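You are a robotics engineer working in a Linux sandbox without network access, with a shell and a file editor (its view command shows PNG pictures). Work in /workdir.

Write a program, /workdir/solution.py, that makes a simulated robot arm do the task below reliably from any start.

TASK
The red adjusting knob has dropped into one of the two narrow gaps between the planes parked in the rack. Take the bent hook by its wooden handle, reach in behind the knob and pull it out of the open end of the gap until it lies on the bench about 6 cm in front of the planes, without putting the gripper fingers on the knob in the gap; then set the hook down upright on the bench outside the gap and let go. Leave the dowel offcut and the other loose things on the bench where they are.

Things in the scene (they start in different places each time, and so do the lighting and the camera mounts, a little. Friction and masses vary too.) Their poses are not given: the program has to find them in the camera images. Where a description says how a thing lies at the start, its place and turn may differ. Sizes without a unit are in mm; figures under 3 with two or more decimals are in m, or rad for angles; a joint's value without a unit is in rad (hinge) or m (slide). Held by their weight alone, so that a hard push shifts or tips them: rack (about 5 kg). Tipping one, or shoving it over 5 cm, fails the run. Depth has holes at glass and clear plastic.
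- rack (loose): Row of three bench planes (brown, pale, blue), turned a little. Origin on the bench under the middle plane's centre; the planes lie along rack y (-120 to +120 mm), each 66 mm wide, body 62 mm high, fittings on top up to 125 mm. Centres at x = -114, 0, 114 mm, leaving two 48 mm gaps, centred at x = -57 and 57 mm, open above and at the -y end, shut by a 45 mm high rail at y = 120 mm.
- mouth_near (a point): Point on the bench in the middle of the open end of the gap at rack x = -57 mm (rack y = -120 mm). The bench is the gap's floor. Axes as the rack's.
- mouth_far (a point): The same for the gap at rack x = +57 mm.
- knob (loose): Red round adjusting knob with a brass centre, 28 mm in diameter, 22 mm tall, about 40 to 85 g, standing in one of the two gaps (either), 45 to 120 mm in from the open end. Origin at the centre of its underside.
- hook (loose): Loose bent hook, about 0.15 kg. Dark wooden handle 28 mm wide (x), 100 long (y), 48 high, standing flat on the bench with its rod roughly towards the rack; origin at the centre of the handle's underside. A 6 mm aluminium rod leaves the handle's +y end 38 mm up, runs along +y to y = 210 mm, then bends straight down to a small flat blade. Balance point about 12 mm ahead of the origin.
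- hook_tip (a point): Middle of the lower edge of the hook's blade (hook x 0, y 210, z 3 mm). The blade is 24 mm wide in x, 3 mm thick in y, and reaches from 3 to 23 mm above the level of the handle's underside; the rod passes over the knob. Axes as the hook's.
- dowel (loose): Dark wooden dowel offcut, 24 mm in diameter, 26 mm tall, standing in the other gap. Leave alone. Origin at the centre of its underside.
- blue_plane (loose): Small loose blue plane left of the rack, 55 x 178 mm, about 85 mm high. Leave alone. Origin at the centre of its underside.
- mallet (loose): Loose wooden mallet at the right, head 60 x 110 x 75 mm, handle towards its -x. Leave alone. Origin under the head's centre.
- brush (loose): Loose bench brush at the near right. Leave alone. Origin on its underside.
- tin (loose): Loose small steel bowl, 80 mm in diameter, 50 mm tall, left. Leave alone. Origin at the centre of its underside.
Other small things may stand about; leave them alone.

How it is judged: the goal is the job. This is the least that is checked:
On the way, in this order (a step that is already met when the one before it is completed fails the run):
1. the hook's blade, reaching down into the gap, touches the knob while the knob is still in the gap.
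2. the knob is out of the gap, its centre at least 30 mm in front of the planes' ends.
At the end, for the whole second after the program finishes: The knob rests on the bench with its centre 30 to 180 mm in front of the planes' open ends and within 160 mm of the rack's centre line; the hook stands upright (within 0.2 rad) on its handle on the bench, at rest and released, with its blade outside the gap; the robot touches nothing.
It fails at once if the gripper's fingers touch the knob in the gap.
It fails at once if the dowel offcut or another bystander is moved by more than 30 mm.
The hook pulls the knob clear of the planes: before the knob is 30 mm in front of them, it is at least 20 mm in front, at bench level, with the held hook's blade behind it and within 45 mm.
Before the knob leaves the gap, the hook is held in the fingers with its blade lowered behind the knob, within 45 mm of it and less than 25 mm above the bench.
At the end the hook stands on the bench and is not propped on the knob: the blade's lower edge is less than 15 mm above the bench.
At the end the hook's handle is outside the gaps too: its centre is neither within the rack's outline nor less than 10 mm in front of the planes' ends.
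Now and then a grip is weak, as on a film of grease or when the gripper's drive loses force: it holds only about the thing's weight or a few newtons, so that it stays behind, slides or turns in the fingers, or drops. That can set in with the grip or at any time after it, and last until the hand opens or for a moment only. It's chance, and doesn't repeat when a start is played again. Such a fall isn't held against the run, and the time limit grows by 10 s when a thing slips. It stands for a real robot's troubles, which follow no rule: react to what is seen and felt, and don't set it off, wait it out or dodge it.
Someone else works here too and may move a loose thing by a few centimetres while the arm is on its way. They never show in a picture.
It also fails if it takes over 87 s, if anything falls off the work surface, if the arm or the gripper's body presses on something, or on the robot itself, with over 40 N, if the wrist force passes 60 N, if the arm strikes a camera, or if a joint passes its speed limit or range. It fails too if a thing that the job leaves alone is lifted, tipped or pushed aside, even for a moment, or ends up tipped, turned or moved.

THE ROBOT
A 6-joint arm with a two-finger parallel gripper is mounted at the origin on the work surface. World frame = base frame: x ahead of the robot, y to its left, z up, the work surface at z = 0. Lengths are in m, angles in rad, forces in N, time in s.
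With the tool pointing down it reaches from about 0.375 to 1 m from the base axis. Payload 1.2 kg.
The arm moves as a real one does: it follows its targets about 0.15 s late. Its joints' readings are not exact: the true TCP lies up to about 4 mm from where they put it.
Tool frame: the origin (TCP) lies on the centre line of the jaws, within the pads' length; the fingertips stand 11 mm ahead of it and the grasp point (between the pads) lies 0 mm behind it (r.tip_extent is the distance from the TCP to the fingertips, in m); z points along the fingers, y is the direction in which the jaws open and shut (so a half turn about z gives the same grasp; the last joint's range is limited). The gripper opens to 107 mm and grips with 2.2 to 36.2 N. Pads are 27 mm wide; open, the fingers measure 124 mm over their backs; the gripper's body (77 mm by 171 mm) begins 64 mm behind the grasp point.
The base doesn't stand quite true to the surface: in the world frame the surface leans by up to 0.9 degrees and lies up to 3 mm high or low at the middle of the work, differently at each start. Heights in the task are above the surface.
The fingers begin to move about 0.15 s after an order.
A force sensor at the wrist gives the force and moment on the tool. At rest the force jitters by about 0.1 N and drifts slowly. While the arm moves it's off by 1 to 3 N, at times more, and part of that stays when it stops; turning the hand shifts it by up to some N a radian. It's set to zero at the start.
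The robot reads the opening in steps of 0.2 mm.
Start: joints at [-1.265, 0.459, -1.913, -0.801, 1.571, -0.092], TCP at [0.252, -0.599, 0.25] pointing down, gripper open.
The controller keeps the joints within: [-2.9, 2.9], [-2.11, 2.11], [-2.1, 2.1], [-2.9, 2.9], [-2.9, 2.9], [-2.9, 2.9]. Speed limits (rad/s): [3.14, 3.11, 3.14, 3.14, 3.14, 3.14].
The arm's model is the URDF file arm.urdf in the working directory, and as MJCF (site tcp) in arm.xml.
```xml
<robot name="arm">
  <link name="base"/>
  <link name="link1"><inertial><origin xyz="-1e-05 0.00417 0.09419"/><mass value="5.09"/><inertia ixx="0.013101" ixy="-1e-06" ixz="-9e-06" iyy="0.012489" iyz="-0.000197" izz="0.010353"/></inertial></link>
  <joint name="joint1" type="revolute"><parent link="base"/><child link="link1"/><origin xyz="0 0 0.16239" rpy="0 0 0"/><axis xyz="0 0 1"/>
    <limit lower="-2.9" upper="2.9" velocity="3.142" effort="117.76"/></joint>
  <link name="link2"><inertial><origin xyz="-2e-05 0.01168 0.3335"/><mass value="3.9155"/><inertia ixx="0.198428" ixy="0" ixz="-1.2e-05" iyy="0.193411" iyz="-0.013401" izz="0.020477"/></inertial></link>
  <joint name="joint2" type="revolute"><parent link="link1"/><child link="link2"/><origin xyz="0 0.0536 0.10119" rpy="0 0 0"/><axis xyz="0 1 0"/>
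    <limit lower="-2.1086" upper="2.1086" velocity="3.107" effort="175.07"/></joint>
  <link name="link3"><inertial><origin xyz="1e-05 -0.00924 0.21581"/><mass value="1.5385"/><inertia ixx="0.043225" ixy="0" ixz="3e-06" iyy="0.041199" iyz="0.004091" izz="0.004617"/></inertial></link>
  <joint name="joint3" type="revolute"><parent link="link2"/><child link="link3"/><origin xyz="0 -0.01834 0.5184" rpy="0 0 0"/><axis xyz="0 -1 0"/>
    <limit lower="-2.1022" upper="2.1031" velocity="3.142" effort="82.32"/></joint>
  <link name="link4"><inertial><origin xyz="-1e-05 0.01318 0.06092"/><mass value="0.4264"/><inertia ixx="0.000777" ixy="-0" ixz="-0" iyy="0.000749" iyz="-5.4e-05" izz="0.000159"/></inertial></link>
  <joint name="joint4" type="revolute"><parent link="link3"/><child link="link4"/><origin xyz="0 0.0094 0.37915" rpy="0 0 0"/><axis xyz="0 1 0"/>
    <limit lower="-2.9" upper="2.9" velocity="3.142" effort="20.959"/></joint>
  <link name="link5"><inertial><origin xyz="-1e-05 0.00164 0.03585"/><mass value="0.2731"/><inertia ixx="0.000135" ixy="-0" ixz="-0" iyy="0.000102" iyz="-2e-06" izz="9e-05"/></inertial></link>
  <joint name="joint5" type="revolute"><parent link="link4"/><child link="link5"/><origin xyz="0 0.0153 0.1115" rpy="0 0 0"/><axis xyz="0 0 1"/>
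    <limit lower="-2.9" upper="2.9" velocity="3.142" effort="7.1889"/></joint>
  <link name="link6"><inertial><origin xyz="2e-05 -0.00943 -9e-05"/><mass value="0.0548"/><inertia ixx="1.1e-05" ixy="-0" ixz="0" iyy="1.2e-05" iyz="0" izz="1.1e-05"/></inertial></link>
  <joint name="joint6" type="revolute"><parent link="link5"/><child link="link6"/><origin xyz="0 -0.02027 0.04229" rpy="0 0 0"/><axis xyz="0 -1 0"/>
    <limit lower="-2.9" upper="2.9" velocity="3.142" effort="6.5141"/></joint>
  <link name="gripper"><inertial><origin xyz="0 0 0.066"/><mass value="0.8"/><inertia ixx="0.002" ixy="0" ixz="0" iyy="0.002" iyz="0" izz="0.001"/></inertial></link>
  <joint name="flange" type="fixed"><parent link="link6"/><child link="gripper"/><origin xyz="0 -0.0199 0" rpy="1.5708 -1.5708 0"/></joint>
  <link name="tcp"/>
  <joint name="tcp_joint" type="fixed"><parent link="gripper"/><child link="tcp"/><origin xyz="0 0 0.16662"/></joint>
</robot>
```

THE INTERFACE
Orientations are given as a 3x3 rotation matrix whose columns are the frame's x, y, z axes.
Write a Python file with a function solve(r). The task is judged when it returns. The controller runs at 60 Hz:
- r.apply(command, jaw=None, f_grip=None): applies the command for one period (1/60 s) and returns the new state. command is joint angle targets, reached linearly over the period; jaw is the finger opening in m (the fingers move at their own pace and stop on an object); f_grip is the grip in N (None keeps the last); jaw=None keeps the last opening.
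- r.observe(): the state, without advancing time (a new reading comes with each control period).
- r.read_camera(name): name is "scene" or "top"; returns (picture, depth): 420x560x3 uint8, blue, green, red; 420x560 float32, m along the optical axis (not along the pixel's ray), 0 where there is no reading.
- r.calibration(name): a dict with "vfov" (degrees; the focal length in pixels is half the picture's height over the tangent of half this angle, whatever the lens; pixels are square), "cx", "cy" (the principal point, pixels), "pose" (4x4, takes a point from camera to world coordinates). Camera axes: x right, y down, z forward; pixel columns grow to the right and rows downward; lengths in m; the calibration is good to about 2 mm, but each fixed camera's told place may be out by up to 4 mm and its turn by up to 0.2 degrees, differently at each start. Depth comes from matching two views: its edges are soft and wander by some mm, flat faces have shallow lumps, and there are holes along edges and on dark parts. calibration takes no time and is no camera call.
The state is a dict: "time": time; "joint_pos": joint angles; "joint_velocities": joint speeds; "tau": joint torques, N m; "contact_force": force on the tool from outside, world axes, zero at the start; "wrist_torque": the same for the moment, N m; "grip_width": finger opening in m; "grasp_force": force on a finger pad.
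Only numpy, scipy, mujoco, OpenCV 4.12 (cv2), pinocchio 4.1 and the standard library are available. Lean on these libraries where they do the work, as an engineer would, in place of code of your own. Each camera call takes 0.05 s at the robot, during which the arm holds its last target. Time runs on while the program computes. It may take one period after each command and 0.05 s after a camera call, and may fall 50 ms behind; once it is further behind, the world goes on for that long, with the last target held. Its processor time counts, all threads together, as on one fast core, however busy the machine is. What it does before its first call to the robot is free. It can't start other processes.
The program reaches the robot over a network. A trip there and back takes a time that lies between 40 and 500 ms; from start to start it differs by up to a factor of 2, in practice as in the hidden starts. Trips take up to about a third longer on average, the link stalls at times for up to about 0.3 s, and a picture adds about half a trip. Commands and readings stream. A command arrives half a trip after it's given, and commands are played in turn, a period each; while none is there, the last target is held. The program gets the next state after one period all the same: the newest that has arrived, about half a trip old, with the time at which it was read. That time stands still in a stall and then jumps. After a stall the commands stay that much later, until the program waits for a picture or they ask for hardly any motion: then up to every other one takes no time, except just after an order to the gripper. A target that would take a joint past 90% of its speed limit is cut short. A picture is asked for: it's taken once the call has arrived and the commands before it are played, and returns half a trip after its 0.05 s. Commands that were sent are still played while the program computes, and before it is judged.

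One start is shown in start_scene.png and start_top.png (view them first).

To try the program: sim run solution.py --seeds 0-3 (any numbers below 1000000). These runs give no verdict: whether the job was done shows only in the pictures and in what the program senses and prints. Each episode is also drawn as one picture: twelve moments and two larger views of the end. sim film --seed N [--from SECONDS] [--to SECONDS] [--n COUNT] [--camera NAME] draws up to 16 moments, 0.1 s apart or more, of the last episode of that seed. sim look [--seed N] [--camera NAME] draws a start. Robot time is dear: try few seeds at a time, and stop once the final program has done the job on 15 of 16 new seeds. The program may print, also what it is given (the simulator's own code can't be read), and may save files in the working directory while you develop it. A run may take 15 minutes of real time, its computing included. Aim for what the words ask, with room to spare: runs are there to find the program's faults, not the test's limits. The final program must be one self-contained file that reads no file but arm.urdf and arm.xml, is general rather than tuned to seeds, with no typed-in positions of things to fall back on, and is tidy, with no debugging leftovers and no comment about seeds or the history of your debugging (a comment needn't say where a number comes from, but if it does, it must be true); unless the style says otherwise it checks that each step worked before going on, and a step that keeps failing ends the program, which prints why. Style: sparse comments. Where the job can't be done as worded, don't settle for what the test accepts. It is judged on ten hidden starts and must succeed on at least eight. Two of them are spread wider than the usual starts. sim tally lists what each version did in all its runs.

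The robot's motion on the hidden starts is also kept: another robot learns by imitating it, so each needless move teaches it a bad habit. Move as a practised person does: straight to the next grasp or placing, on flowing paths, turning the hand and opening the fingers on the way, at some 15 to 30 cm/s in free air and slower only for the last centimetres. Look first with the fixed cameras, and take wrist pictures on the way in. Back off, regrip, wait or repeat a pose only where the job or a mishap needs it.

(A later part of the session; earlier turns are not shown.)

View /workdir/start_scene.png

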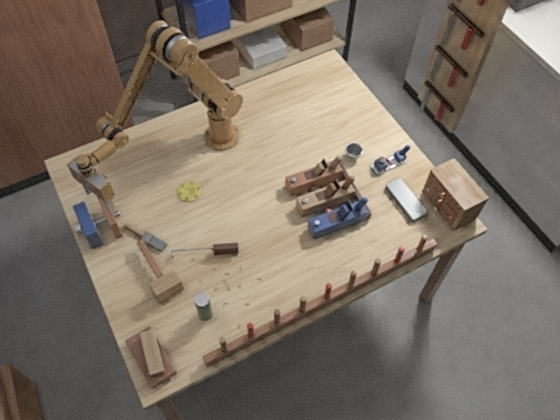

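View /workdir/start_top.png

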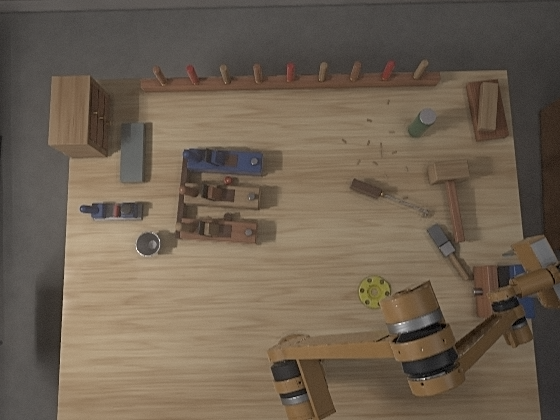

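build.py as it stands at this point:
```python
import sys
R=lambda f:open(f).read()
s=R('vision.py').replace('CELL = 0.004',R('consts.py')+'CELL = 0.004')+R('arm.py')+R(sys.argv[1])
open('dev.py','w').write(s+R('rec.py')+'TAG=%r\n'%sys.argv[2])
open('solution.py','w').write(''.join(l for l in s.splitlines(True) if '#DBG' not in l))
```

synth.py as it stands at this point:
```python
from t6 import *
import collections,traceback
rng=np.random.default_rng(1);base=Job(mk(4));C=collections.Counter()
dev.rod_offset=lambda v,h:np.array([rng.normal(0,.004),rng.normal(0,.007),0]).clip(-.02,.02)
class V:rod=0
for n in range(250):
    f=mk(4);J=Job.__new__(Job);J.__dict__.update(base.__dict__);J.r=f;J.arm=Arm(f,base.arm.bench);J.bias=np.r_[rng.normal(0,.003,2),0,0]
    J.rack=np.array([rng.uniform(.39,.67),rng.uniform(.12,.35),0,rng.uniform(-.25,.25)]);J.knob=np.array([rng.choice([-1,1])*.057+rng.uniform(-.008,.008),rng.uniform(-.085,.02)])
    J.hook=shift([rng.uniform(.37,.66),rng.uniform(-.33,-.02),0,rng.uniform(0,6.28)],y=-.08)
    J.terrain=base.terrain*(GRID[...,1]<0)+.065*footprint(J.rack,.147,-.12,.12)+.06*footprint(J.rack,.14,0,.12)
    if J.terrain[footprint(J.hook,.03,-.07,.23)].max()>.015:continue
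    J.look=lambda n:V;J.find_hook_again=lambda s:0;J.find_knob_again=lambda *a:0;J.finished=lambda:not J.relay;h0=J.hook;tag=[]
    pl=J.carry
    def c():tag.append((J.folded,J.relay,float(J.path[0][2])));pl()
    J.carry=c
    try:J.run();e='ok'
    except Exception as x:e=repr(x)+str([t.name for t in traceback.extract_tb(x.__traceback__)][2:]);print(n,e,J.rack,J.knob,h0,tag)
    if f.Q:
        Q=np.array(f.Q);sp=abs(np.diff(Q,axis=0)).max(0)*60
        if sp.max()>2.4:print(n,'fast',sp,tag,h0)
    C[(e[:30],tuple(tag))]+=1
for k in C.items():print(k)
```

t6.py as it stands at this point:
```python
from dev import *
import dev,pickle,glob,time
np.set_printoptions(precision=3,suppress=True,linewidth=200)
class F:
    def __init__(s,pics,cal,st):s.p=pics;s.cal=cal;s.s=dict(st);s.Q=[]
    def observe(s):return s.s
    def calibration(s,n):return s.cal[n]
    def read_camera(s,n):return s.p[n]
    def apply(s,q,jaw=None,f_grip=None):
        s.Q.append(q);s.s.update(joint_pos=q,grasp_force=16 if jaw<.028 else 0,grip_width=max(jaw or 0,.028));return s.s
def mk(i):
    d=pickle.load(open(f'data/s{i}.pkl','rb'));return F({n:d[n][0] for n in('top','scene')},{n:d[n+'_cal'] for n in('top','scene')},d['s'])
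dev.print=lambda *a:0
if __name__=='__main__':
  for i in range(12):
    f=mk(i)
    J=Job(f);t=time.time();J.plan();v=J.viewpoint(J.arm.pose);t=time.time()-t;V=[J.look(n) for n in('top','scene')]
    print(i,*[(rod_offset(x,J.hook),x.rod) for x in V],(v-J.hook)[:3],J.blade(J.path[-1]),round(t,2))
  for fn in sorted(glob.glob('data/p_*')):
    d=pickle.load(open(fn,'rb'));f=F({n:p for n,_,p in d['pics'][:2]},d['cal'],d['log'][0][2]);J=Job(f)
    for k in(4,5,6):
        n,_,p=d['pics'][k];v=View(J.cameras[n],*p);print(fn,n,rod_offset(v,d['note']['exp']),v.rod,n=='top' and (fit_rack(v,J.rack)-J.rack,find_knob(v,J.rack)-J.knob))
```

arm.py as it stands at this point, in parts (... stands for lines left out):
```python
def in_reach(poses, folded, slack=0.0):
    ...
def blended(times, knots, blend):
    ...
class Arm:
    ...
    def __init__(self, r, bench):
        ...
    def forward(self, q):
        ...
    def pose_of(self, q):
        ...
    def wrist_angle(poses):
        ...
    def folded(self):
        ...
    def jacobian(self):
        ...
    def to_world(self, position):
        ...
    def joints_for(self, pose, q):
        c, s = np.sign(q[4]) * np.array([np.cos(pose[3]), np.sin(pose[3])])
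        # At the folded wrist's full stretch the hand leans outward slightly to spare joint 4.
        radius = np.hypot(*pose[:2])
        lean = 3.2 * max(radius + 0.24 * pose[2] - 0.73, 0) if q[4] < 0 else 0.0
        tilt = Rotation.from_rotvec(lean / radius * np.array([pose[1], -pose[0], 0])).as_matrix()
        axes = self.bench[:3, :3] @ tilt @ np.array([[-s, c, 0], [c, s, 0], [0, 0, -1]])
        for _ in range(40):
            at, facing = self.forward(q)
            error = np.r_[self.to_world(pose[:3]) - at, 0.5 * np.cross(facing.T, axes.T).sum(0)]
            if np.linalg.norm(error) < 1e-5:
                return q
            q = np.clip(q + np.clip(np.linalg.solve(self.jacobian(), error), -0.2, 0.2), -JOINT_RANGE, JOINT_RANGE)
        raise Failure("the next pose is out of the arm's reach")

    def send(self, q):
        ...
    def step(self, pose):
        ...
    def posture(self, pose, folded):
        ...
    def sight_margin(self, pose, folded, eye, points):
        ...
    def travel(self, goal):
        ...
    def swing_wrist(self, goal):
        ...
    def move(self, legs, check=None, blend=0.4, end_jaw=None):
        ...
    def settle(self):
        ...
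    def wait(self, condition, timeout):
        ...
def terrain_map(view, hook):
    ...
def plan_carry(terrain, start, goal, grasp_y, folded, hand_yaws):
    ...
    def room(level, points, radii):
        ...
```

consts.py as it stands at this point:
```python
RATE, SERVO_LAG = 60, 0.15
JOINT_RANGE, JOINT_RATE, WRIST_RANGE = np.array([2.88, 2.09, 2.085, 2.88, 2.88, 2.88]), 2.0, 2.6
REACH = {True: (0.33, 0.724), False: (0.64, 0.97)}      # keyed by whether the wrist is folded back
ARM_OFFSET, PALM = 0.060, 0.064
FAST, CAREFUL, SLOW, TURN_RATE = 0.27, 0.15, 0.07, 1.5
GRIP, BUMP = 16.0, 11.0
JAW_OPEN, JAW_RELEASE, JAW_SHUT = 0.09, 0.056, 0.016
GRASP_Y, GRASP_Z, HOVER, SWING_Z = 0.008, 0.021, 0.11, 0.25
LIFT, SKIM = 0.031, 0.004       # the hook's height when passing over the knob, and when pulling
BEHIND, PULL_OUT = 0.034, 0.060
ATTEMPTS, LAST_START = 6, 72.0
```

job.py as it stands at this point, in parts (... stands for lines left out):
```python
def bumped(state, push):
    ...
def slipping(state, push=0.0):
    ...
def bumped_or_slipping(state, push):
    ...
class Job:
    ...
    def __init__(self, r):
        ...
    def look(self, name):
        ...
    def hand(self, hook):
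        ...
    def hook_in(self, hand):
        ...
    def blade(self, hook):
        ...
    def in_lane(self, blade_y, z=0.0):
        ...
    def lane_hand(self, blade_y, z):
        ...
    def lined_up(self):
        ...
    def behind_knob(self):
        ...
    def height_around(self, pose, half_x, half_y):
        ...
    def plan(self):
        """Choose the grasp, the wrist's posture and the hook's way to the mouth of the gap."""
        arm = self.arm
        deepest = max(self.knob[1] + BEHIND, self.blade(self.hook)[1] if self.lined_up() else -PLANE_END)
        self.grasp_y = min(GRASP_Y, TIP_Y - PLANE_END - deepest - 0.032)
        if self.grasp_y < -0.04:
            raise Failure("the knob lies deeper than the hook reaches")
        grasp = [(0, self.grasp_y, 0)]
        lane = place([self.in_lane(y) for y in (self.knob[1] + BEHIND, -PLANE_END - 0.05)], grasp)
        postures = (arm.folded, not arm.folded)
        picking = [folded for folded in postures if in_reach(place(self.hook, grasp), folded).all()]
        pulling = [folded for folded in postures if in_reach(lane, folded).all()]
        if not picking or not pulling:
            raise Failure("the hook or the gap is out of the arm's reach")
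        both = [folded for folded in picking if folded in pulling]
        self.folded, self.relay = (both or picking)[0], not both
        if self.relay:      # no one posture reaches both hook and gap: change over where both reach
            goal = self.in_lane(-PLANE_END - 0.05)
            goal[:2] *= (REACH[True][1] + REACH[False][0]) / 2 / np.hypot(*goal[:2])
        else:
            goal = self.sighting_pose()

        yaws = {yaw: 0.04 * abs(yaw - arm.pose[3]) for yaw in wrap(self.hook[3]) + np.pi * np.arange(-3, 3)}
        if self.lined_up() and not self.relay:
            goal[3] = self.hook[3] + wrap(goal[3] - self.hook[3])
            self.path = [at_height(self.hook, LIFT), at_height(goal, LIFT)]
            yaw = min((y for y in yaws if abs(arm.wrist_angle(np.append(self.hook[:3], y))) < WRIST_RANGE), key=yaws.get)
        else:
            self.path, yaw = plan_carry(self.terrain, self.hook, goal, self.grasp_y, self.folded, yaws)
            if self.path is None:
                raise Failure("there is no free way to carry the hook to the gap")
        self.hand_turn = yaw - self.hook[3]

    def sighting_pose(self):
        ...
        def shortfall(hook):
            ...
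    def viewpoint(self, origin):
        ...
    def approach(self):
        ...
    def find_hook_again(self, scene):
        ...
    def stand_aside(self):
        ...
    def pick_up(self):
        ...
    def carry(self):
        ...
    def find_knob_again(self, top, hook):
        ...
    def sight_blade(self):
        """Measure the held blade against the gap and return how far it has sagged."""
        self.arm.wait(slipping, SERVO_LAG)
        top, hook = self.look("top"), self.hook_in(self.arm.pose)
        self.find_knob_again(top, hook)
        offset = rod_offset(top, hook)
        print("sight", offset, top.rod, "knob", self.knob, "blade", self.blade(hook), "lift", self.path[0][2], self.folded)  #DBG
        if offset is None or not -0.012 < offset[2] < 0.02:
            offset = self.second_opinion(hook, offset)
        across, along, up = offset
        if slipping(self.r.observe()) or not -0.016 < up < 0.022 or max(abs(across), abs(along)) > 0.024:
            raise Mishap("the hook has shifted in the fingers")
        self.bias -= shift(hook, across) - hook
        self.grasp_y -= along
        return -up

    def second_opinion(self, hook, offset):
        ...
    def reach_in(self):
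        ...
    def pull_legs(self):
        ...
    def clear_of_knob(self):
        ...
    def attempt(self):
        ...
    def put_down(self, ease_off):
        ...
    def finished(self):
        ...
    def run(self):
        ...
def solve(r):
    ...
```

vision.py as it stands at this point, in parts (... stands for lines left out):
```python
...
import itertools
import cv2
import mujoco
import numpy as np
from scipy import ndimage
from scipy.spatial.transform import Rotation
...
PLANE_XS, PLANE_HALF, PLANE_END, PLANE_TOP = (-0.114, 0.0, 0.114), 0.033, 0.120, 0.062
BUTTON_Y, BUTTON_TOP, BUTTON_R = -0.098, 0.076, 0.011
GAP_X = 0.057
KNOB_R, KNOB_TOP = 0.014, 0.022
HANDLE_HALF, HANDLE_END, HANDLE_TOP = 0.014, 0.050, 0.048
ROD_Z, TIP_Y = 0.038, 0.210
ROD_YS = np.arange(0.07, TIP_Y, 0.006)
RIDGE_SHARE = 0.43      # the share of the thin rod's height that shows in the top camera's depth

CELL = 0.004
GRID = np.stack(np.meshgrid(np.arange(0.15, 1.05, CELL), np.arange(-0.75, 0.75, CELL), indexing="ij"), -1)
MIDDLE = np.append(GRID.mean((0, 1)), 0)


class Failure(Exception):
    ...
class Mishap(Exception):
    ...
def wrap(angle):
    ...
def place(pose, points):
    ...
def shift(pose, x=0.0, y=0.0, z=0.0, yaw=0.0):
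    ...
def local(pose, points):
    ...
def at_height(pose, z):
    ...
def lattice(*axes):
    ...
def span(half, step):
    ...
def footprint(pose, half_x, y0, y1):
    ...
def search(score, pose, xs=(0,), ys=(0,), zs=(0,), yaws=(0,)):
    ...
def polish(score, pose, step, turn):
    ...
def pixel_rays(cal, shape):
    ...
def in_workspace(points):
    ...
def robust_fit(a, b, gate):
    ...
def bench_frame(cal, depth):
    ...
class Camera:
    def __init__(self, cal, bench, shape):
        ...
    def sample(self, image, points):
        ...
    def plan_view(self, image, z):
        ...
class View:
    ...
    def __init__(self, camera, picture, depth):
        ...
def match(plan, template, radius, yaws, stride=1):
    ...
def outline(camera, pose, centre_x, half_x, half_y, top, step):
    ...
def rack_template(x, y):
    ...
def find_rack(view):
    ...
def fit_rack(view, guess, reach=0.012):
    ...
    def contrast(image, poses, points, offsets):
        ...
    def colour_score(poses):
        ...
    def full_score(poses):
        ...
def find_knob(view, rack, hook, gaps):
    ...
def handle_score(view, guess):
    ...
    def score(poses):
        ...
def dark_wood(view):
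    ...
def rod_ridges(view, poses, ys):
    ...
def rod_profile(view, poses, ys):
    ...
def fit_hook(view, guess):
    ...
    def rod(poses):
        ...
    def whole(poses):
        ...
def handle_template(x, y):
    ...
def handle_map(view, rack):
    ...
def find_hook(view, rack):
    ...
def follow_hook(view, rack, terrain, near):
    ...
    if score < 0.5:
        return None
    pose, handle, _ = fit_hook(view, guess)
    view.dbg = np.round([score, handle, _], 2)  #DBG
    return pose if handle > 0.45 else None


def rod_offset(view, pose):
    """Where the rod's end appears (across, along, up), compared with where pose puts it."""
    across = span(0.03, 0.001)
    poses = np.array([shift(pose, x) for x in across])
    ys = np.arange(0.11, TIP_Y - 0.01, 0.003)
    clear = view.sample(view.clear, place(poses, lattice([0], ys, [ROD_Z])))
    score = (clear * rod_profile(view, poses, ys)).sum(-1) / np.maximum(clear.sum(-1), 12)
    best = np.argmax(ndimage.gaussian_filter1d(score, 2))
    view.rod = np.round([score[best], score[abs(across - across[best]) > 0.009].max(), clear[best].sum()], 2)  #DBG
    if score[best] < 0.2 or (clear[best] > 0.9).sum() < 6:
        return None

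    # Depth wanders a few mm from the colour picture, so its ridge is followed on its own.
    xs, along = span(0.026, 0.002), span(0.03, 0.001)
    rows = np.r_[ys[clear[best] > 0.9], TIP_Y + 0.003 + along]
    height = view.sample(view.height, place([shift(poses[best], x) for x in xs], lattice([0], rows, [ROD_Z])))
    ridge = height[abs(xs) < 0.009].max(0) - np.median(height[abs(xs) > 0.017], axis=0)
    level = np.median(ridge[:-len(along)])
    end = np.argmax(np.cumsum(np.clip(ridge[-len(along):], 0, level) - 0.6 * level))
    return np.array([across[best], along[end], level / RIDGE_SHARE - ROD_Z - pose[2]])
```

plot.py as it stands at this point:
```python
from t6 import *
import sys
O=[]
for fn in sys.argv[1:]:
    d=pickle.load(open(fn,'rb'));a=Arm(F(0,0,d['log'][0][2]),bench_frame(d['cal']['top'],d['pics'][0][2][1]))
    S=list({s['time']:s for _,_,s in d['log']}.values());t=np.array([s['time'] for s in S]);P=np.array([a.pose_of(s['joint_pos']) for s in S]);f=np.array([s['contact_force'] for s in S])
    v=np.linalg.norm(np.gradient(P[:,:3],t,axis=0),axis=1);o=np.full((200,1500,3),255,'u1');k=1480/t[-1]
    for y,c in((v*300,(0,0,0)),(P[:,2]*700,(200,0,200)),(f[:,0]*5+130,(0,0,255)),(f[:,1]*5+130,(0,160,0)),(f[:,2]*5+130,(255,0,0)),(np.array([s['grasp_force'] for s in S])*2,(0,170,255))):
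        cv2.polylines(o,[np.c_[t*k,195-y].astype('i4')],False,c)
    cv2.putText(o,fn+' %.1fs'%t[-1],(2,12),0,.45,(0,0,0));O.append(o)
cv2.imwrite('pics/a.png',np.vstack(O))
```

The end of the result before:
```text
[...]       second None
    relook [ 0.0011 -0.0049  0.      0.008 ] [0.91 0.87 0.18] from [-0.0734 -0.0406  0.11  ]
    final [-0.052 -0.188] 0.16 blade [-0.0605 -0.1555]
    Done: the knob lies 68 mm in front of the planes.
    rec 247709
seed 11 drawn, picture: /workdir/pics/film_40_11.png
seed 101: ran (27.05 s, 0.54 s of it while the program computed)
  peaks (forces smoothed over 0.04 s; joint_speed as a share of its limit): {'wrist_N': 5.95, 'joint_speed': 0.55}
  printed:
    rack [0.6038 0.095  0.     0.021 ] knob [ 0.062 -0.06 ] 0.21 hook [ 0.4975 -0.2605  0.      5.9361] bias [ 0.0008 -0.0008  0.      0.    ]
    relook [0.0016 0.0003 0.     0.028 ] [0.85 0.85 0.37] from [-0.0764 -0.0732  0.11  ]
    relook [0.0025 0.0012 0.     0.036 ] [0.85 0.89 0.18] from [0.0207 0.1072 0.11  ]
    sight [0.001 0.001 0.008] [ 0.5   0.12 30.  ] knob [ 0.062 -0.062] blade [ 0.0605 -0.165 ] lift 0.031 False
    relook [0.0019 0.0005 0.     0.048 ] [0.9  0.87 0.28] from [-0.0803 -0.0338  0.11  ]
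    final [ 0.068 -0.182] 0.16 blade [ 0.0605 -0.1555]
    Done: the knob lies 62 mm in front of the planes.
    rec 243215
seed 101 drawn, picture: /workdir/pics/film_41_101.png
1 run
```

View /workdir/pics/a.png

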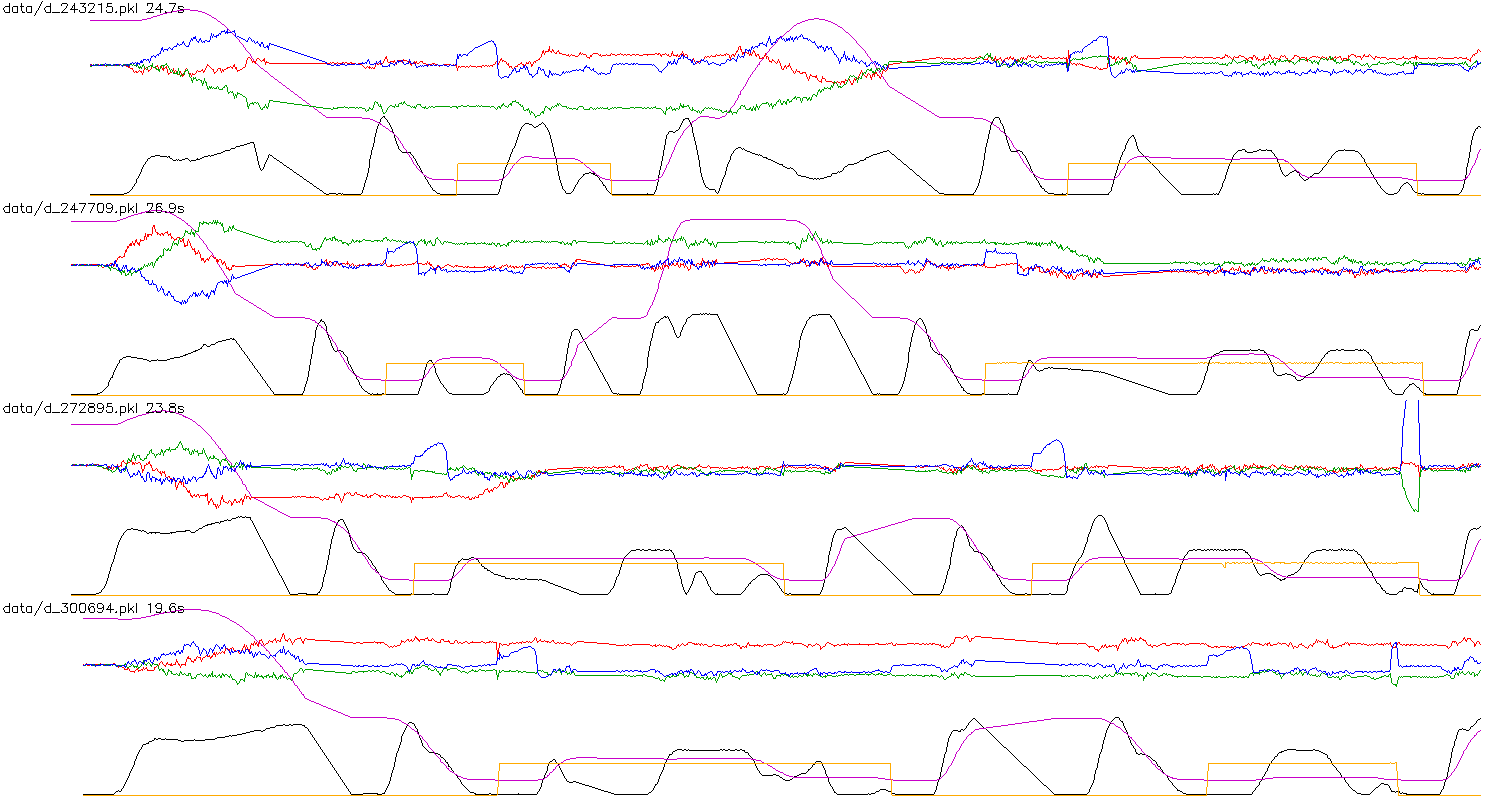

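```bash
cd /workdir; python3 - <<'E'
s=open('arm.py').read()
s=s.replace("radius + 0.24 * pose[2] - 0.73,","radius + 0.38 * pose[2] - 0.736,")
open('arm.py','w').write(s)
s=open('consts.py').read()
s=s.replace("(0.33, 0.724)","(0.33, 0.74)").replace("ARM_OFFSET,","LEVEL_REACH = 0.722     # the folded wrist grasps without leaning up to here\nARM_OFFSET,")
open('consts.py','w').write(s)
s=open('job.py').read()
s=s.replace("        picking = [folded for folded in postures if in_reach(place(self.hook, grasp), folded).all()]","        handle = place(self.hook, grasp)[0]\n        picking = [folded for folded in postures\n                   if in_reach(handle, folded) and not (folded and np.hypot(*handle[:2]) > LEVEL_REACH)]")
s=s.replace("(REACH[True][1] + REACH[False][0])","(LEVEL_REACH + REACH[False][0])")
open('job.py','w').write(s)
s=open('vision.py').read()
a=s.index('def rod_offset')
s=s[:a]+'''def rod_offset(view, pose):
    """Where the rod's end appears (across, along, up), compared with where pose puts it."""
    across = span(0.03, 0.001)
    poses = np.array([shift(pose, x) for x in across])
    ys = np.arange(0.11, TIP_Y - 0.01, 0.003)
    clear = view.sample(view.clear, place(poses, lattice([0], ys, [ROD_Z]))) > 0.9
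    grey, high = ((clear * ridge).sum(-1) / np.maximum(clear.sum(-1), 8) for ridge in rod_ridges(view, poses, ys))
    # Depth wanders a few mm from the colour picture, so its ridge is given that much play.
    score = ndimage.gaussian_filter1d(5 * grey + 8 * (high + ndimage.maximum_filter1d(high, 11)), 1.5)
    best = np.argmax(score)
    view.rod = np.round([score[best], score[abs(across - across[best]) > 0.011].max(), clear[best].sum()], 2)  #DBG
    if score[best] < 0.18 or clear[best].sum() < 5:
        return None

    xs, along = span(0.028, 0.002), span(0.03, 0.001)
    rows = lattice([0], np.r_[ys[clear[best]], TIP_Y + 0.002 + along], [ROD_Z])
    height = view.sample(view.height, place([shift(poses[best], x) for x in xs], rows))
    ridge = height[abs(xs) < 0.011].max(0) - np.clip(np.median(height[abs(xs) > 0.019], axis=0), -0.005, 0.005)
    level = np.percentile(ridge[:-len(along)], 70)
    end = np.argmax(np.cumsum(np.clip(ridge[-len(along):], 0, level) - 0.55 * level))
    return np.array([across[best], along[end], level / RIDGE_SHARE - ROD_Z - pose[2]])
'''
s=s.replace("RIDGE_SHARE = 0.43","RIDGE_SHARE = 0.47")
open('vision.py','w').write(s)
E
python3 build.py job.py e; python3 synth.py | grep -v "gap is out"
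cat > t10.py <<'E'
from t6 import *
O=[]
for fn in sorted(glob.glob('data/[a-e]_*')):
    d=pickle.load(open(fn,'rb'));J=Job(F({n:p for n,_,p in d['pics'][:2]},d['cal'],d['log'][0][2]))
    g=np.array([s['grasp_force'] for _,j,s in d['log']]);on=ndimage.minimum_filter1d(g>8,5)
    for n,k,p in d['pics'][2:]:
      if n=='top' and d['log'][k-1][1]==JAW_SHUT:
        v=View(J.cameras[n],*p);P=J.arm.pose_of(d['log'][k-1][0])
        h=shift(np.r_[P[:3]-J.bias[:3],J.rack[3]],y=-.008,z=-GRASP_Z);o=rod_offset(v,h)
        t=J.look('top');rod_offset(t,h);ab=t.rod[0];dr=rod_offset(t,at_height(J.hook,LIFT))
        print(fn[5:13],o,v.rod,'absent %.2f'%ab,'dropped',dr,'gmin %.1f'%g[on].min())
        G=place([shift(h,o[0]+x,o[1]) for x in span(.04,.0005)],lattice([0],np.arange(.13,.28,.0005),[ROD_Z]));im=(v.sample(p[0],G)*1.4).clip(0,255).astype('u1');cv2.circle(im,(160,80),2,(0,255,0),-1);O.append(im)
O+=[O[0]*0]*(-len(O)%5);cv2.imwrite('pics/a.png',np.vstack([np.hstack(O[i:i+5]) for i in range(0,len(O),5)]))
E
python3 t10.py
```

View /workdir/pics/a.png

```text
159 Failure("the next pose is out of the arm's reach")['attempt', 'reach_in', 'move', 'step', 'joints_for'] [0.616 0.275 0.    0.144] [ 0.052 -0.074] [ 0.383 -0.097  0.     4.744] [(True, False, 0.031)]
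169 Failure("the next pose is out of the arm's reach")['attempt', 'reach_in', 'move', 'step', 'joints_for'] [0.64  0.176 0.    0.045] [0.053 0.008] [ 0.418 -0.239  0.     6.069] [(True, False, 0.031)]
(('ok', ((True, False, 0.031),)), 196)
(('ok', ((False, True, 0.031), (True, False, 0.031))), 8)
(('Failure("the hook or the gap i', ()), 4)
(('ok', ((False, False, 0.031),)), 5)
(('ok', ((True, True, 0.031), (False, False, 0.031))), 4)
(('Failure("the next pose is out ', ((True, False, 0.031),)), 2)
a_249960 [ 0.005 -0.009  0.005] [ 0.84  0.17 17.  ] absent 0.07 dropped [ 0.006 -0.003 -0.021] gmin 15.3
a_255230 [ 0.006  0.006 -0.007] [ 0.43  0.12 18.  ] absent 0.09 dropped [-0.006 -0.004 -0.022] gmin 16.0
a_268341 [-0.001  0.009  0.009] [ 1.23 -0.04 12.  ] absent 0.07 dropped [-0.007  0.004 -0.031] gmin 16.0
b_236348 [0.    0.003 0.004] [ 0.62 -0.04 12.  ] absent 0.11 dropped [ 0.    -0.017 -0.031] gmin 16.0
b_258881 [-0.003 -0.01  -0.006] [ 0.49 -0.01 20.  ] absent 0.10 dropped [ 0.005  0.005 -0.023] gmin 16.0
b_264969 [-0.004  0.003 -0.005] [ 0.9   0.01 17.  ] absent 0.10 dropped [ 0.006 -0.002 -0.032] gmin 16.0
b_288368 [ 0.004  0.006 -0.016] [ 0.59  0.01 21.  ] absent 0.40 dropped [ 0.005 -0.009 -0.028] gmin 16.0
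b_302609 [-0.001 -0.007  0.01 ] [ 0.99  0.07 20.  ] absent 0.11 dropped [ 0.006  0.    -0.023] gmin 16.0
c_242232 [0.001 0.005 0.006] [ 0.51 -0.05 18.  ] absent 0.12 dropped [ 0.004 -0.005 -0.021] gmin 15.9
c_243215 [0.001 0.005 0.004] [ 0.65 -0.06 30.  ] absent 0.08 dropped [-0.007  0.002 -0.028] gmin 16.0
c_259457 [-0.001  0.     0.001] [ 1.02 -0.09 20.  ] absent 0.14 dropped [ 0.006 -0.001 -0.023] gmin 11.3
c_263659 [ 0.005  0.002 -0.013] [ 0.73  0.19 10.  ] absent 0.08 dropped [ 0.002 -0.007 -0.029] gmin 15.8
c_264787 [-0.002 -0.01  -0.   ] [ 0.68  0.01 15.  ] absent 0.13 dropped [ 0.005 -0.003 -0.021] gmin 15.7
c_280512 [-0.004 -0.002 -0.009] [ 0.67  0.01 15.  ] absent 0.06 dropped [-0.002  0.012 -0.027] gmin 16.0
c_287836 [-0.001  0.004 -0.001] [ 0.64 -0.05 24.  ] absent 0.11 dropped [-0.008  0.002 -0.026] gmin 16.0
d_243215 [0.001 0.002 0.008] [ 0.62 -0.05 30.  ] absent 0.08 dropped [-0.007  0.002 -0.028] gmin 16.0
d_247709 [-0.004  0.006 -0.004] [ 0.41  0.05 18.  ] absent 0.05 dropped [-0.001 -0.018 -0.028] gmin 15.9
d_272895 [ 0.006  0.002 -0.002] [ 0.49  0.05 22.  ] absent 0.13 dropped [ 0.001 -0.01  -0.025] gmin 13.7
d_272895 [ 0.005  0.002 -0.002] [ 0.44  0.06 23.  ] absent 0.13 dropped [ 0.001 -0.01  -0.025] gmin 13.7
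d_300694 [0.001 0.002 0.002] [ 0.8   0.02 17.  ] absent 0.13 dropped [-0.003  0.005 -0.033] gmin 16.0
```

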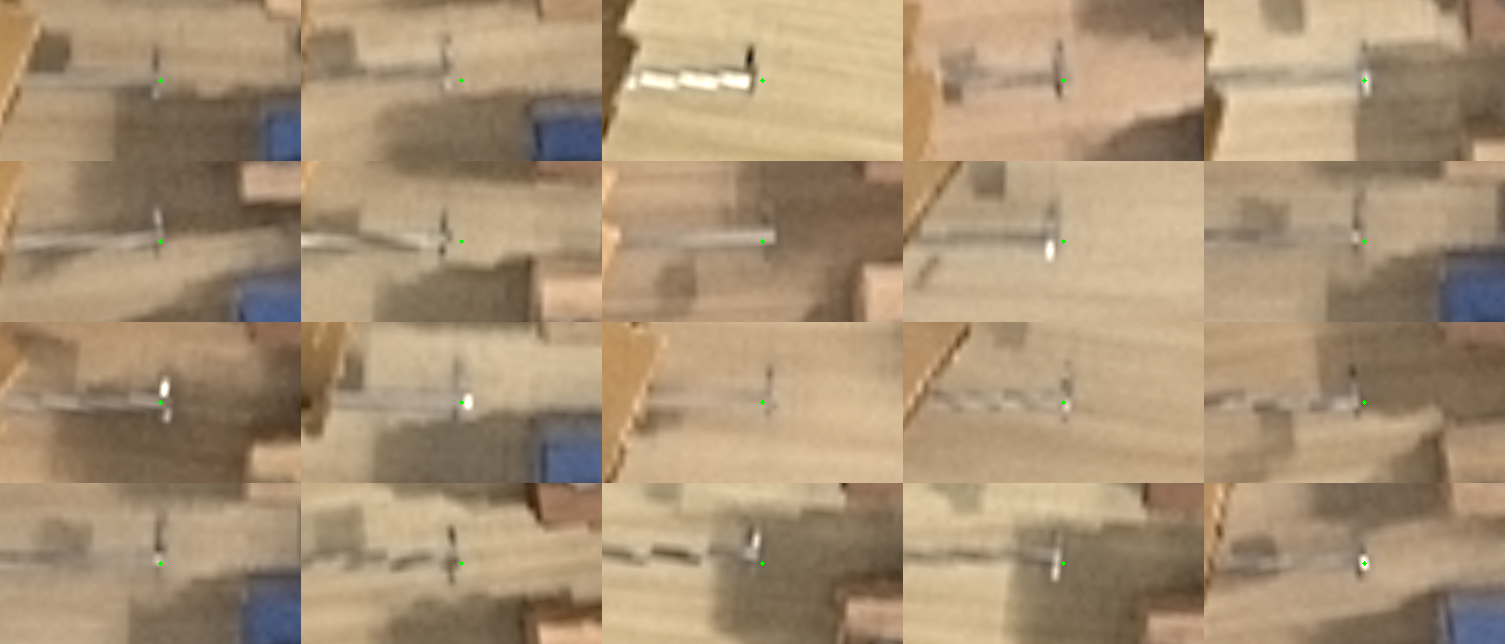

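```bash
cd /workdir; sed -i 's/TIP_Y + 0.002 + along/TIP_Y + 0.003 + along/' vision.py; sed -i 's/not -0.012 < offset\[2\] < 0.02/not -0.014 < offset[2] < 0.02/; s/not -0.016 < up/not -0.018 < up/; s/0.8 \* GRIP/0.88 * GRIP/' job.py; python3 build.py job.py e
cat > t11.py <<'E'
from t6 import *
J=Job(mk(1));dev.JOINT_RANGE[3]=3.1
for t in(-.016,0,.016):
  J.arm.bench=np.eye(4);J.arm.bench[:3,:3]=Rotation.from_rotvec([0,t,0]).as_matrix();J.arm.bench[2,3]=.6*t
  for z in(.02,.058,.11,.16):
    q=J.arm.posture(np.array([.65,0,z,0.]),True);o=[]
    try:
        for r in np.arange(.66,.771,.002):q=J.arm.joints_for(np.array([r,0,z,0.]),q);o.append(q[3])
    except Failure:pass
    print(t,z,np.round(o[::5],2),round(max(o),3))
E
python3 t11.py
```

```text
-0.016 0.02 [2.55 2.58 2.62 2.66 2.69 2.74 2.79 2.83 2.83 2.82 2.82 2.81] 2.834
-0.016 0.058 [2.59 2.63 2.66 2.7  2.73 2.78 2.79 2.78 2.77 2.76 2.75 2.73] 2.795
-0.016 0.11 [2.66 2.69 2.73 2.76 2.77 2.76 2.74 2.73 2.72 2.7  2.69 2.67] 2.777
-0.016 0.16 [2.74 2.77 2.78 2.77 2.75 2.74 2.72 2.71 2.69 2.68 2.66 2.64] 2.784
0 0.02 [2.58 2.61 2.64 2.68 2.72 2.77 2.82 2.87 2.87 2.86 2.86 2.87] 2.87
0 0.058 [2.62 2.65 2.69 2.72 2.76 2.81 2.82 2.81 2.8  2.79 2.78 2.78] 2.827
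0 0.11 [2.69 2.72 2.76 2.79 2.8  2.79 2.78 2.76 2.75 2.74 2.73 2.71] 2.807
0 0.16 [2.77 2.8  2.81 2.8  2.78 2.77 2.76 2.74 2.73 2.71 2.7  2.68] 2.814
0.016 0.02 [2.6  2.63 2.67 2.71 2.75 2.8  2.85 2.91 2.91 2.91 2.92 2.95] 2.948
0.016 0.058 [2.65 2.68 2.71 2.75 2.79 2.84 2.85 2.85 2.84 2.83 2.83 2.82] 2.859
0.016 0.11 [2.72 2.75 2.78 2.82 2.83 2.82 2.81 2.8  2.79 2.77 2.76 2.75] 2.838
0.016 0.16 [2.79 2.83 2.84 2.83 2.82 2.8  2.79 2.78 2.76 2.75 2.73 2.72] 2.844
```

```bash
cd /workdir; sed -i 's/radius + 0.38 \* pose\[2\] - 0.736,/radius + 0.26 * pose[2] - 0.723,/' arm.py; sed -i 's/(0.33, 0.74)/(0.33, 0.735)/; s/LEVEL_REACH = 0.722/LEVEL_REACH = 0.718/' consts.py; python3 build.py job.py e; python3 t11.py | awk '{print $NF}' | xargs; python3 synth.py | grep -v "gap is out"; wc -l solution.py; awk 'length>120{print FILENAME": "FNR}' solution.py; sed -n 1,45p solution.py; sed -n '/- the job/,$p' solution.py
```

```text
2.776 2.768 2.777 2.806 2.807 2.798 2.807 2.836 2.839 2.829 2.838 2.867
(('ok', ((True, False, 0.031),)), 196)
(('ok', ((False, True, 0.031), (True, False, 0.031))), 9)
(('Failure("the hook or the gap i', ()), 4)
(('ok', ((False, False, 0.031),)), 5)
(('ok', ((True, True, 0.031), (False, False, 0.031))), 5)
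913 solution.py
solution.py: 308
solution.py: 467
solution.py: 702
solution.py: 743
"""Pull the red knob out of the plane rack with the bent hook.

Poses are (x, y, z, yaw) in the bench frame, whose plane z = 0 is the work surface.
"""
import itertools

import cv2
import mujoco
import numpy as np
from scipy import ndimage
from scipy.spatial.transform import Rotation

cv2.setNumThreads(1)

PLANE_XS, PLANE_HALF, PLANE_END, PLANE_TOP = (-0.114, 0.0, 0.114), 0.033, 0.120, 0.062
BUTTON_Y, BUTTON_TOP, BUTTON_R = -0.098, 0.076, 0.011
GAP_X = 0.057
KNOB_R, KNOB_TOP = 0.014, 0.022
HANDLE_HALF, HANDLE_END, HANDLE_TOP = 0.014, 0.050, 0.048
ROD_Z, TIP_Y = 0.038, 0.210
ROD_YS = np.arange(0.07, TIP_Y, 0.006)
RIDGE_SHARE = 0.47      # the share of the thin rod's height that shows in the top camera's depth

RATE, SERVO_LAG = 60, 0.15
JOINT_RANGE, JOINT_RATE, WRIST_RANGE = np.array([2.88, 2.09, 2.085, 2.88, 2.88, 2.88]), 2.0, 2.6
REACH = {True: (0.33, 0.735), False: (0.64, 0.97)}      # keyed by whether the wrist is folded back
LEVEL_REACH = 0.718     # the folded wrist grasps without leaning up to here
ARM_OFFSET, PALM = 0.060, 0.064
FAST, CAREFUL, SLOW, TURN_RATE = 0.27, 0.15, 0.07, 1.5
GRIP, BUMP = 16.0, 11.0
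JAW_OPEN, JAW_RELEASE, JAW_SHUT = 0.09, 0.056, 0.016
GRASP_Y, GRASP_Z, HOVER, SWING_Z = 0.008, 0.021, 0.11, 0.25
LIFT, SKIM = 0.031, 0.004       # the hook's height when passing over the knob, and when pulling
BEHIND, PULL_OUT = 0.034, 0.060
ATTEMPTS, LAST_START = 6, 72.0

CELL = 0.004
GRID = np.stack(np.meshgrid(np.arange(0.15, 1.05, CELL), np.arange(-0.75, 0.75, CELL), indexing="ij"), -1)
MIDDLE = np.append(GRID.mean((0, 1)), 0)


class Failure(Exception):
    """The job cannot go on."""


# ---------------------------------------------------------------- the job

def bumped(state, push):
    return "the hand met something" if push > BUMP else None


def slipping(state, push=0.0):
    firm = state["grasp_force"] > 0.88 * GRIP and abs(state["grip_width"] - 2 * HANDLE_HALF) < 0.004
    return None if firm else "the grip on the handle is not firm"


def bumped_or_slipping(state, push):
    return bumped(state, push) or slipping(state)


class Job:
    """Things are kept as the top camera sees them; bias takes such a pose to the arm's own frame."""

    def __init__(self, r):
        self.r = r
        pictures = {name: r.read_camera(name) for name in ("top", "scene")}
        depth = pictures["top"][1]
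        bench = bench_frame(r.calibration("top"), depth)
        self.cameras = {name: Camera(r.calibration(name), bench, depth.shape) for name in pictures}
        top, scene = (View(self.cameras[name], *pictures[name]) for name in ("top", "scene"))
        self.rack = find_rack(top)
        self.hook = find_hook(top, self.rack)
        if self.hook is None:
            self.hook = find_hook(self.look("top"), self.rack)
        if self.hook is None:
            raise Failure("the hook is not in sight")
        self.knob, self.redness = find_knob(top, self.rack, self.hook, (-GAP_X, GAP_X))
        if self.redness < 0.06:
            raise Failure("the knob is not in sight")

        nose = [(0, BUTTON_Y, 0)]
        mismatch = (place(fit_rack(scene, self.rack, reach=0.021), nose) - place(self.rack, nose))[0]
        scene.camera.origin -= mismatch
        self.bias = np.append(0.4 * mismatch, 0)
        self.terrain = terrain_map(top, self.hook)
        self.arm = Arm(r, bench)
        self.home_bearing = np.arctan2(self.arm.pose[1], self.arm.pose[0])
        self.grasp_y, self.hand_turn = GRASP_Y, 0.0

    def look(self, name):
        return View(self.cameras[name], *self.r.read_camera(name))

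    def hand(self, hook):
        """The pose of the hand that holds the hook at this pose."""
        return shift(hook, y=self.grasp_y, z=GRASP_Z, yaw=self.hand_turn) + self.bias

    def hook_in(self, hand):
        return shift(hand - self.bias - [0, 0, 0, self.hand_turn], y=-self.grasp_y, z=-GRASP_Z)

    def blade(self, hook):
        return np.array(local(self.rack, shift(hook, y=TIP_Y)))

    def in_lane(self, blade_y, z=0.0):
        """The hook in line with the knob, with its blade at this rack y."""
        x, y = self.knob
        if y + BEHIND > -PLANE_END - 0.01:
            middle = np.copysign(GAP_X, x)
            x = middle + np.clip(0.7 * (x - middle), -0.005, 0.005)
        return shift(self.rack, x, blade_y - TIP_Y, z)

    def lane_hand(self, blade_y, z):
        pose = self.hand(self.in_lane(blade_y, z))
        pose[3] = self.arm.pose[3] + wrap(pose[3] - self.arm.pose[3])
        return pose

    def lined_up(self):
        x, y = self.blade(self.hook)
        return (abs(x - self.knob[0]) < 0.03 and y > min(self.knob[1], -PLANE_END) - 0.03
                and abs(wrap(self.hook[3] - self.rack[3])) < 0.2)

    def behind_knob(self):
        x, y = self.blade(self.hook) - self.knob
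        return self.lined_up() and abs(x) < 0.01 and y > 0.008

    def height_around(self, pose, half_x, half_y):
        return self.terrain[footprint(pose, half_x, -half_y, half_y)].max(initial=0)

    def plan(self):
        """Choose the grasp, the wrist's posture and the hook's way to the mouth of the gap."""
        arm = self.arm
        deepest = max(self.knob[1] + BEHIND, self.blade(self.hook)[1] if self.lined_up() else -PLANE_END)
        self.grasp_y = min(GRASP_Y, TIP_Y - PLANE_END - deepest - 0.032)
        if self.grasp_y < -0.04:
            raise Failure("the knob lies deeper than the hook reaches")
        grasp = [(0, self.grasp_y, 0)]
        lane = place([self.in_lane(y) for y in (self.knob[1] + BEHIND, -PLANE_END - 0.05)], grasp)
        postures = (arm.folded, not arm.folded)
        handle = place(self.hook, grasp)[0]
        picking = [folded for folded in postures
                   if in_reach(handle, folded) and not (folded and np.hypot(*handle[:2]) > LEVEL_REACH)]
        pulling = [folded for folded in postures if in_reach(lane, folded).all()]
        if not picking or not pulling:
            raise Failure("the hook or the gap is out of the arm's reach")
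        both = [folded for folded in picking if folded in pulling]
        self.folded, self.relay = (both or picking)[0], not both
        if self.relay:      # no one posture reaches both hook and gap: change over where both reach
            goal = self.in_lane(-PLANE_END - 0.05)
            goal[:2] *= (LEVEL_REACH + REACH[False][0]) / 2 / np.hypot(*goal[:2])
        else:
            goal = self.sighting_pose()

        yaws = {yaw: 0.04 * abs(yaw - arm.pose[3]) for yaw in wrap(self.hook[3]) + np.pi * np.arange(-3, 3)}
        if self.lined_up() and not self.relay:
            goal[3] = self.hook[3] + wrap(goal[3] - self.hook[3])
            self.path = [at_height(self.hook, LIFT), at_height(goal, LIFT)]
            yaw = min((y for y in yaws if abs(arm.wrist_angle(np.append(self.hook[:3], y))) < WRIST_RANGE), key=yaws.get)
        else:
            self.path, yaw = plan_carry(self.terrain, self.hook, goal, self.grasp_y, self.folded, yaws)
            if self.path is None:
                raise Failure("there is no free way to carry the hook to the gap")
        self.hand_turn = yaw - self.hook[3]

    def sighting_pose(self):
        """In front of the gap, as close as the top camera can see the blade past the elbow."""
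        def shortfall(hook):
            rod = place(hook, lattice([0], [TIP_Y - 0.055, TIP_Y], [ROD_Z + LIFT]))
            hand = shift(hook, y=self.grasp_y, z=GRASP_Z + LIFT)
            return max(-self.arm.sight_margin(hand, self.folded, self.cameras["top"].origin, rod), 0)

        hooks = [self.in_lane(-PLANE_END - d) for d in np.arange(0.045, 0.15, 0.01)]
        free = [hook for hook in hooks[1:] if in_reach(shift(hook, y=self.grasp_y), self.folded)
                and self.height_around(hook, 0.04, 0.07) < 0.02]
        return min(hooks[:1] + free, key=shortfall)

    def viewpoint(self, origin):
        """The hand close to the handle, on the side of origin, without hiding it from the scene camera."""
        grasp = at_height(self.hand(self.hook), HOVER)
        handle = place(self.hook, lattice([0], span(0.05, 0.025), [ROD_Z]))
        poses = grasp + lattice(span(0.1, 0.02), span(0.1, 0.02), [0], [0])
        offsets = np.linalg.norm(poses - grasp, axis=1)
        cost = offsets + 0.8 * np.linalg.norm((poses - origin)[:, :2], axis=1)
        usable = in_reach(poses, self.folded, slack=-0.012) & (offsets < 0.115)
        best = (-np.inf, None)
        for pose in poses[usable][np.argsort(cost[usable])]:
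            margin = self.arm.sight_margin(pose, self.folded, self.cameras["scene"].origin, handle)
            if margin > best[0]:
                best = (margin, pose)
            if margin > 0.03:
                break
        pose = best[1]
        return at_height(pose, max(HOVER, self.height_around(pose, 0.08, 0.04) + 0.035,
                                   self.height_around(pose, 0.11, 0.07) - 0.03))

    def approach(self):
        self.plan()
        arm = self.arm
        jaws = [jaw for jaw in (JAW_OPEN, 0.07) if self.height_around(self.hand(self.hook), jaw / 2 + 0.022, 0.025) < 0.018]
        arm.jaw = max(jaws, default=JAW_RELEASE)
        goal = self.viewpoint(arm.pose)
        if self.folded != arm.folded:
            arm.swing_wrist(goal)
        elif np.linalg.norm((self.hook - arm.pose)[:2]) > 0.15:
            arm.travel(goal)
        else:
            return
        folded = self.folded
        self.find_hook_again(self.look("scene"))
        self.plan()
        if self.folded != folded:
            self.approach()

    def find_hook_again(self, scene):
        seen = follow_hook(scene, self.rack, self.terrain, self.hook)
        if seen is None:
            self.stand_aside()
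            seen = find_hook(self.look("top"), self.rack)
        if seen is None:
            raise Failure("the hook is not to be seen standing on the bench")
        if np.linalg.norm((seen - self.hook)[:2]) > 0.009 or abs(wrap(seen[3] - self.hook[3])) > 0.1:
            self.hook = seen
            x, y = self.blade(seen)
            if self.lined_up() and y > -PLANE_END:      # the gap's walls fix the heading better than the picture
                self.hook = shift(seen, yaw=(x - self.blade(self.in_lane(y))[0]) / TIP_Y)

    def stand_aside(self):
        """Rise and swing round the base until the top camera sees the bench."""
        pose = at_height(self.arm.pose, SWING_Z)
        pose[:2] *= min(1, REACH[False][0] / np.hypot(*pose[:2]))
        turns = np.linspace(0, self.home_bearing - np.arctan2(pose[1], pose[0]), 10)
        self.arm.move([(np.append(place((0, 0, 0, turn), [pose[:3]])[0], pose[3] + turn), FAST) for turn in turns])

    def pick_up(self):
        arm, grasp = self.arm, self.hand(self.hook)
        above = max(0.085, self.height_around(grasp, 0.09, 0.06) + 0.03)
        arm.move([(at_height(grasp, min(above, arm.pose[2])), FAST), (shift(grasp, z=0.015), CAREFUL), (grasp, SLOW)],
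                 bumped, end_jaw=JAW_SHUT)
        if not arm.wait(lambda state: not slipping(state), 1.6):
            raise Mishap("the fingers did not get a firm hold of the handle")

    def carry(self):
        path = self.path
        legs = [(self.hand(path[0]), CAREFUL)] + [(self.hand(pose), FAST) for pose in path[1:]]
        self.arm.move(legs + [(self.hand(at_height(path[-1], LIFT)), CAREFUL)], bumped_or_slipping)

    def find_knob_again(self, top, hook):
        rack = fit_rack(top, self.rack)
        if np.linalg.norm((rack - self.rack)[:2]) > 0.004 or abs(rack[3] - self.rack[3]) > 0.025:
            self.rack = find_rack(top)
        else:
            self.rack = (self.rack + rack) / 2
        knob, redness = find_knob(top, self.rack, hook, [np.copysign(GAP_X, self.knob[0])])
        if redness > 0.45 * self.redness:
            self.knob = knob

    def sight_blade(self):
        """Measure the held blade against the gap and return how far it has sagged."""
        self.arm.wait(slipping, SERVO_LAG)
        top, hook = self.look("top"), self.hook_in(self.arm.pose)
        self.find_knob_again(top, hook)
        offset = rod_offset(top, hook)
        if offset is None or not -0.014 < offset[2] < 0.02:
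            offset = self.second_opinion(hook, offset)
        across, along, up = offset
        if slipping(self.r.observe()) or not -0.018 < up < 0.022 or max(abs(across), abs(along)) > 0.024:
            raise Mishap("the hook has shifted in the fingers")
        self.bias -= shift(hook, across) - hook
        self.grasp_y -= along
        return -up

    def second_opinion(self, hook, offset):
        """Judge a doubtful blade's height by the parallax between the two cameras."""
        other = rod_offset(self.look("scene"), hook)
        if offset is None and (other is None or abs(other[0]) > 0.012):
            raise Mishap("the blade is not where the hand should hold it")
        if offset is None or other is None:
            return other * [1, 0, 0] if offset is None else offset
        eyes = np.array([self.cameras[name].origin for name in ("top", "scene")])
        slopes = local(hook, eyes)[0] / (eyes[:, 2] - ROD_Z - hook[2])
        up = (offset[0] - other[0]) / (slopes[1] - slopes[0])
        return np.append(offset[:2], 0.7 * up + 0.3 * offset[2])

    def reach_in(self):
        lift = LIFT + np.clip(0.5 * self.sight_blade(), 0, 0.006)
        blade_y = min(self.knob[1] + BEHIND, TIP_Y - self.grasp_y - PLANE_END - 0.022)
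        if blade_y < self.knob[1] + 0.024:
            raise Mishap("the knob needs a hold further back on the handle")
        mouth = min(-PLANE_END - 0.015, blade_y)
        try:
            self.arm.move([(self.lane_hand(mouth, lift), CAREFUL), (self.lane_hand(blade_y, lift), CAREFUL),
                           (self.lane_hand(blade_y, SKIM), SLOW)] + self.pull_legs(), bumped_or_slipping)
        except Mishap:
            self.clear_of_knob()
            raise

    def pull_legs(self):
        touch = KNOB_R + 0.0015
        end = -PLANE_END - PULL_OUT + touch
        return [(self.lane_hand(max(self.knob[1] + touch - 0.008, end), SKIM), SLOW),
                (self.lane_hand(min(self.knob[1], end + 0.015), SKIM), CAREFUL), (self.lane_hand(end, SKIM), SLOW)]

    def clear_of_knob(self):
        """Draw a raised blade back so that it is not set down on top of the knob."""
        hook = self.hook_in(self.arm.pose)
        if hook[2] > KNOB_TOP and -0.03 < self.blade(hook)[1] - self.knob[1] < 0.024:
            self.arm.move([(self.lane_hand(self.knob[1] - 0.03, hook[2]), CAREFUL)])

    def attempt(self):
        self.approach()
        self.pick_up()
        if self.behind_knob() and not self.relay:
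            self.arm.move([(shift(self.arm.pose, z=SKIM), SLOW)] + self.pull_legs(), bumped_or_slipping)
        else:
            self.carry()
            if not self.relay:
                self.reach_in()

    def put_down(self, ease_off):
        """Stand the hook on the bench, let go and step back to where the result can be seen."""
        arm = self.arm
        if arm.jaw == JAW_SHUT:
            if abs(arm.state["grip_width"] - 2 * HANDLE_HALF) < 0.003:
                self.hook = at_height(shift(self.hook_in(arm.pose), y=ease_off), 0)
                arm.move([(self.hand(self.hook), SLOW)], end_jaw=JAW_RELEASE)
            else:
                self.hook = at_height(self.hook_in(arm.last_hold), 0)
            arm.jaw = max(JAW_RELEASE, arm.state["grip_width"] + 0.02)
            if not arm.wait(lambda state: state["grip_width"] > arm.jaw - 0.019, 2.0):
                raise Failure("the fingers do not open")
        arm.move([(at_height(arm.pose, max(0.08, arm.pose[2] + 0.02)), FAST),
                  (self.viewpoint(shift(self.hook, y=-0.1)), FAST)])

    def finished(self):
        scene = self.look("scene")
        self.find_hook_again(scene)
        knob, redness = find_knob(scene, self.rack, self.hook, gaps=[])
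        if redness > 0.35 * self.redness and knob[1] < -PLANE_END - 0.02:
            self.knob = knob
        elif self.blade(self.hook)[1] > -PLANE_END - 0.08:
            self.find_knob_again(self.look("top"), self.hook)
        return self.knob[1] < -PLANE_END - PULL_OUT + 0.018 and self.blade(self.hook)[1] < -PLANE_END - 0.008

    def run(self):
        trouble = "the knob did not come far enough out"
        for _ in range(ATTEMPTS):
            try:
                self.attempt()
                self.put_down(ease_off=0.0 if self.relay else 0.009)
                if self.relay:
                    continue
            except Mishap as mishap:
                trouble = str(mishap)
                print("Taking a new hold:", trouble)
                self.arm.settle()
                self.put_down(ease_off=0.0)
            if self.finished():
                print("Done: the knob lies %.0f mm in front of the planes." % (-1000 * (self.knob[1] + PLANE_END)))
                return
            if self.arm.state["time"] > LAST_START:
                break
        raise Failure("no tries left; " + trouble)


def solve(r):
    try:
        Job(r).run()
    except Failure as failure:
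        print("Stopped:", failure)
```

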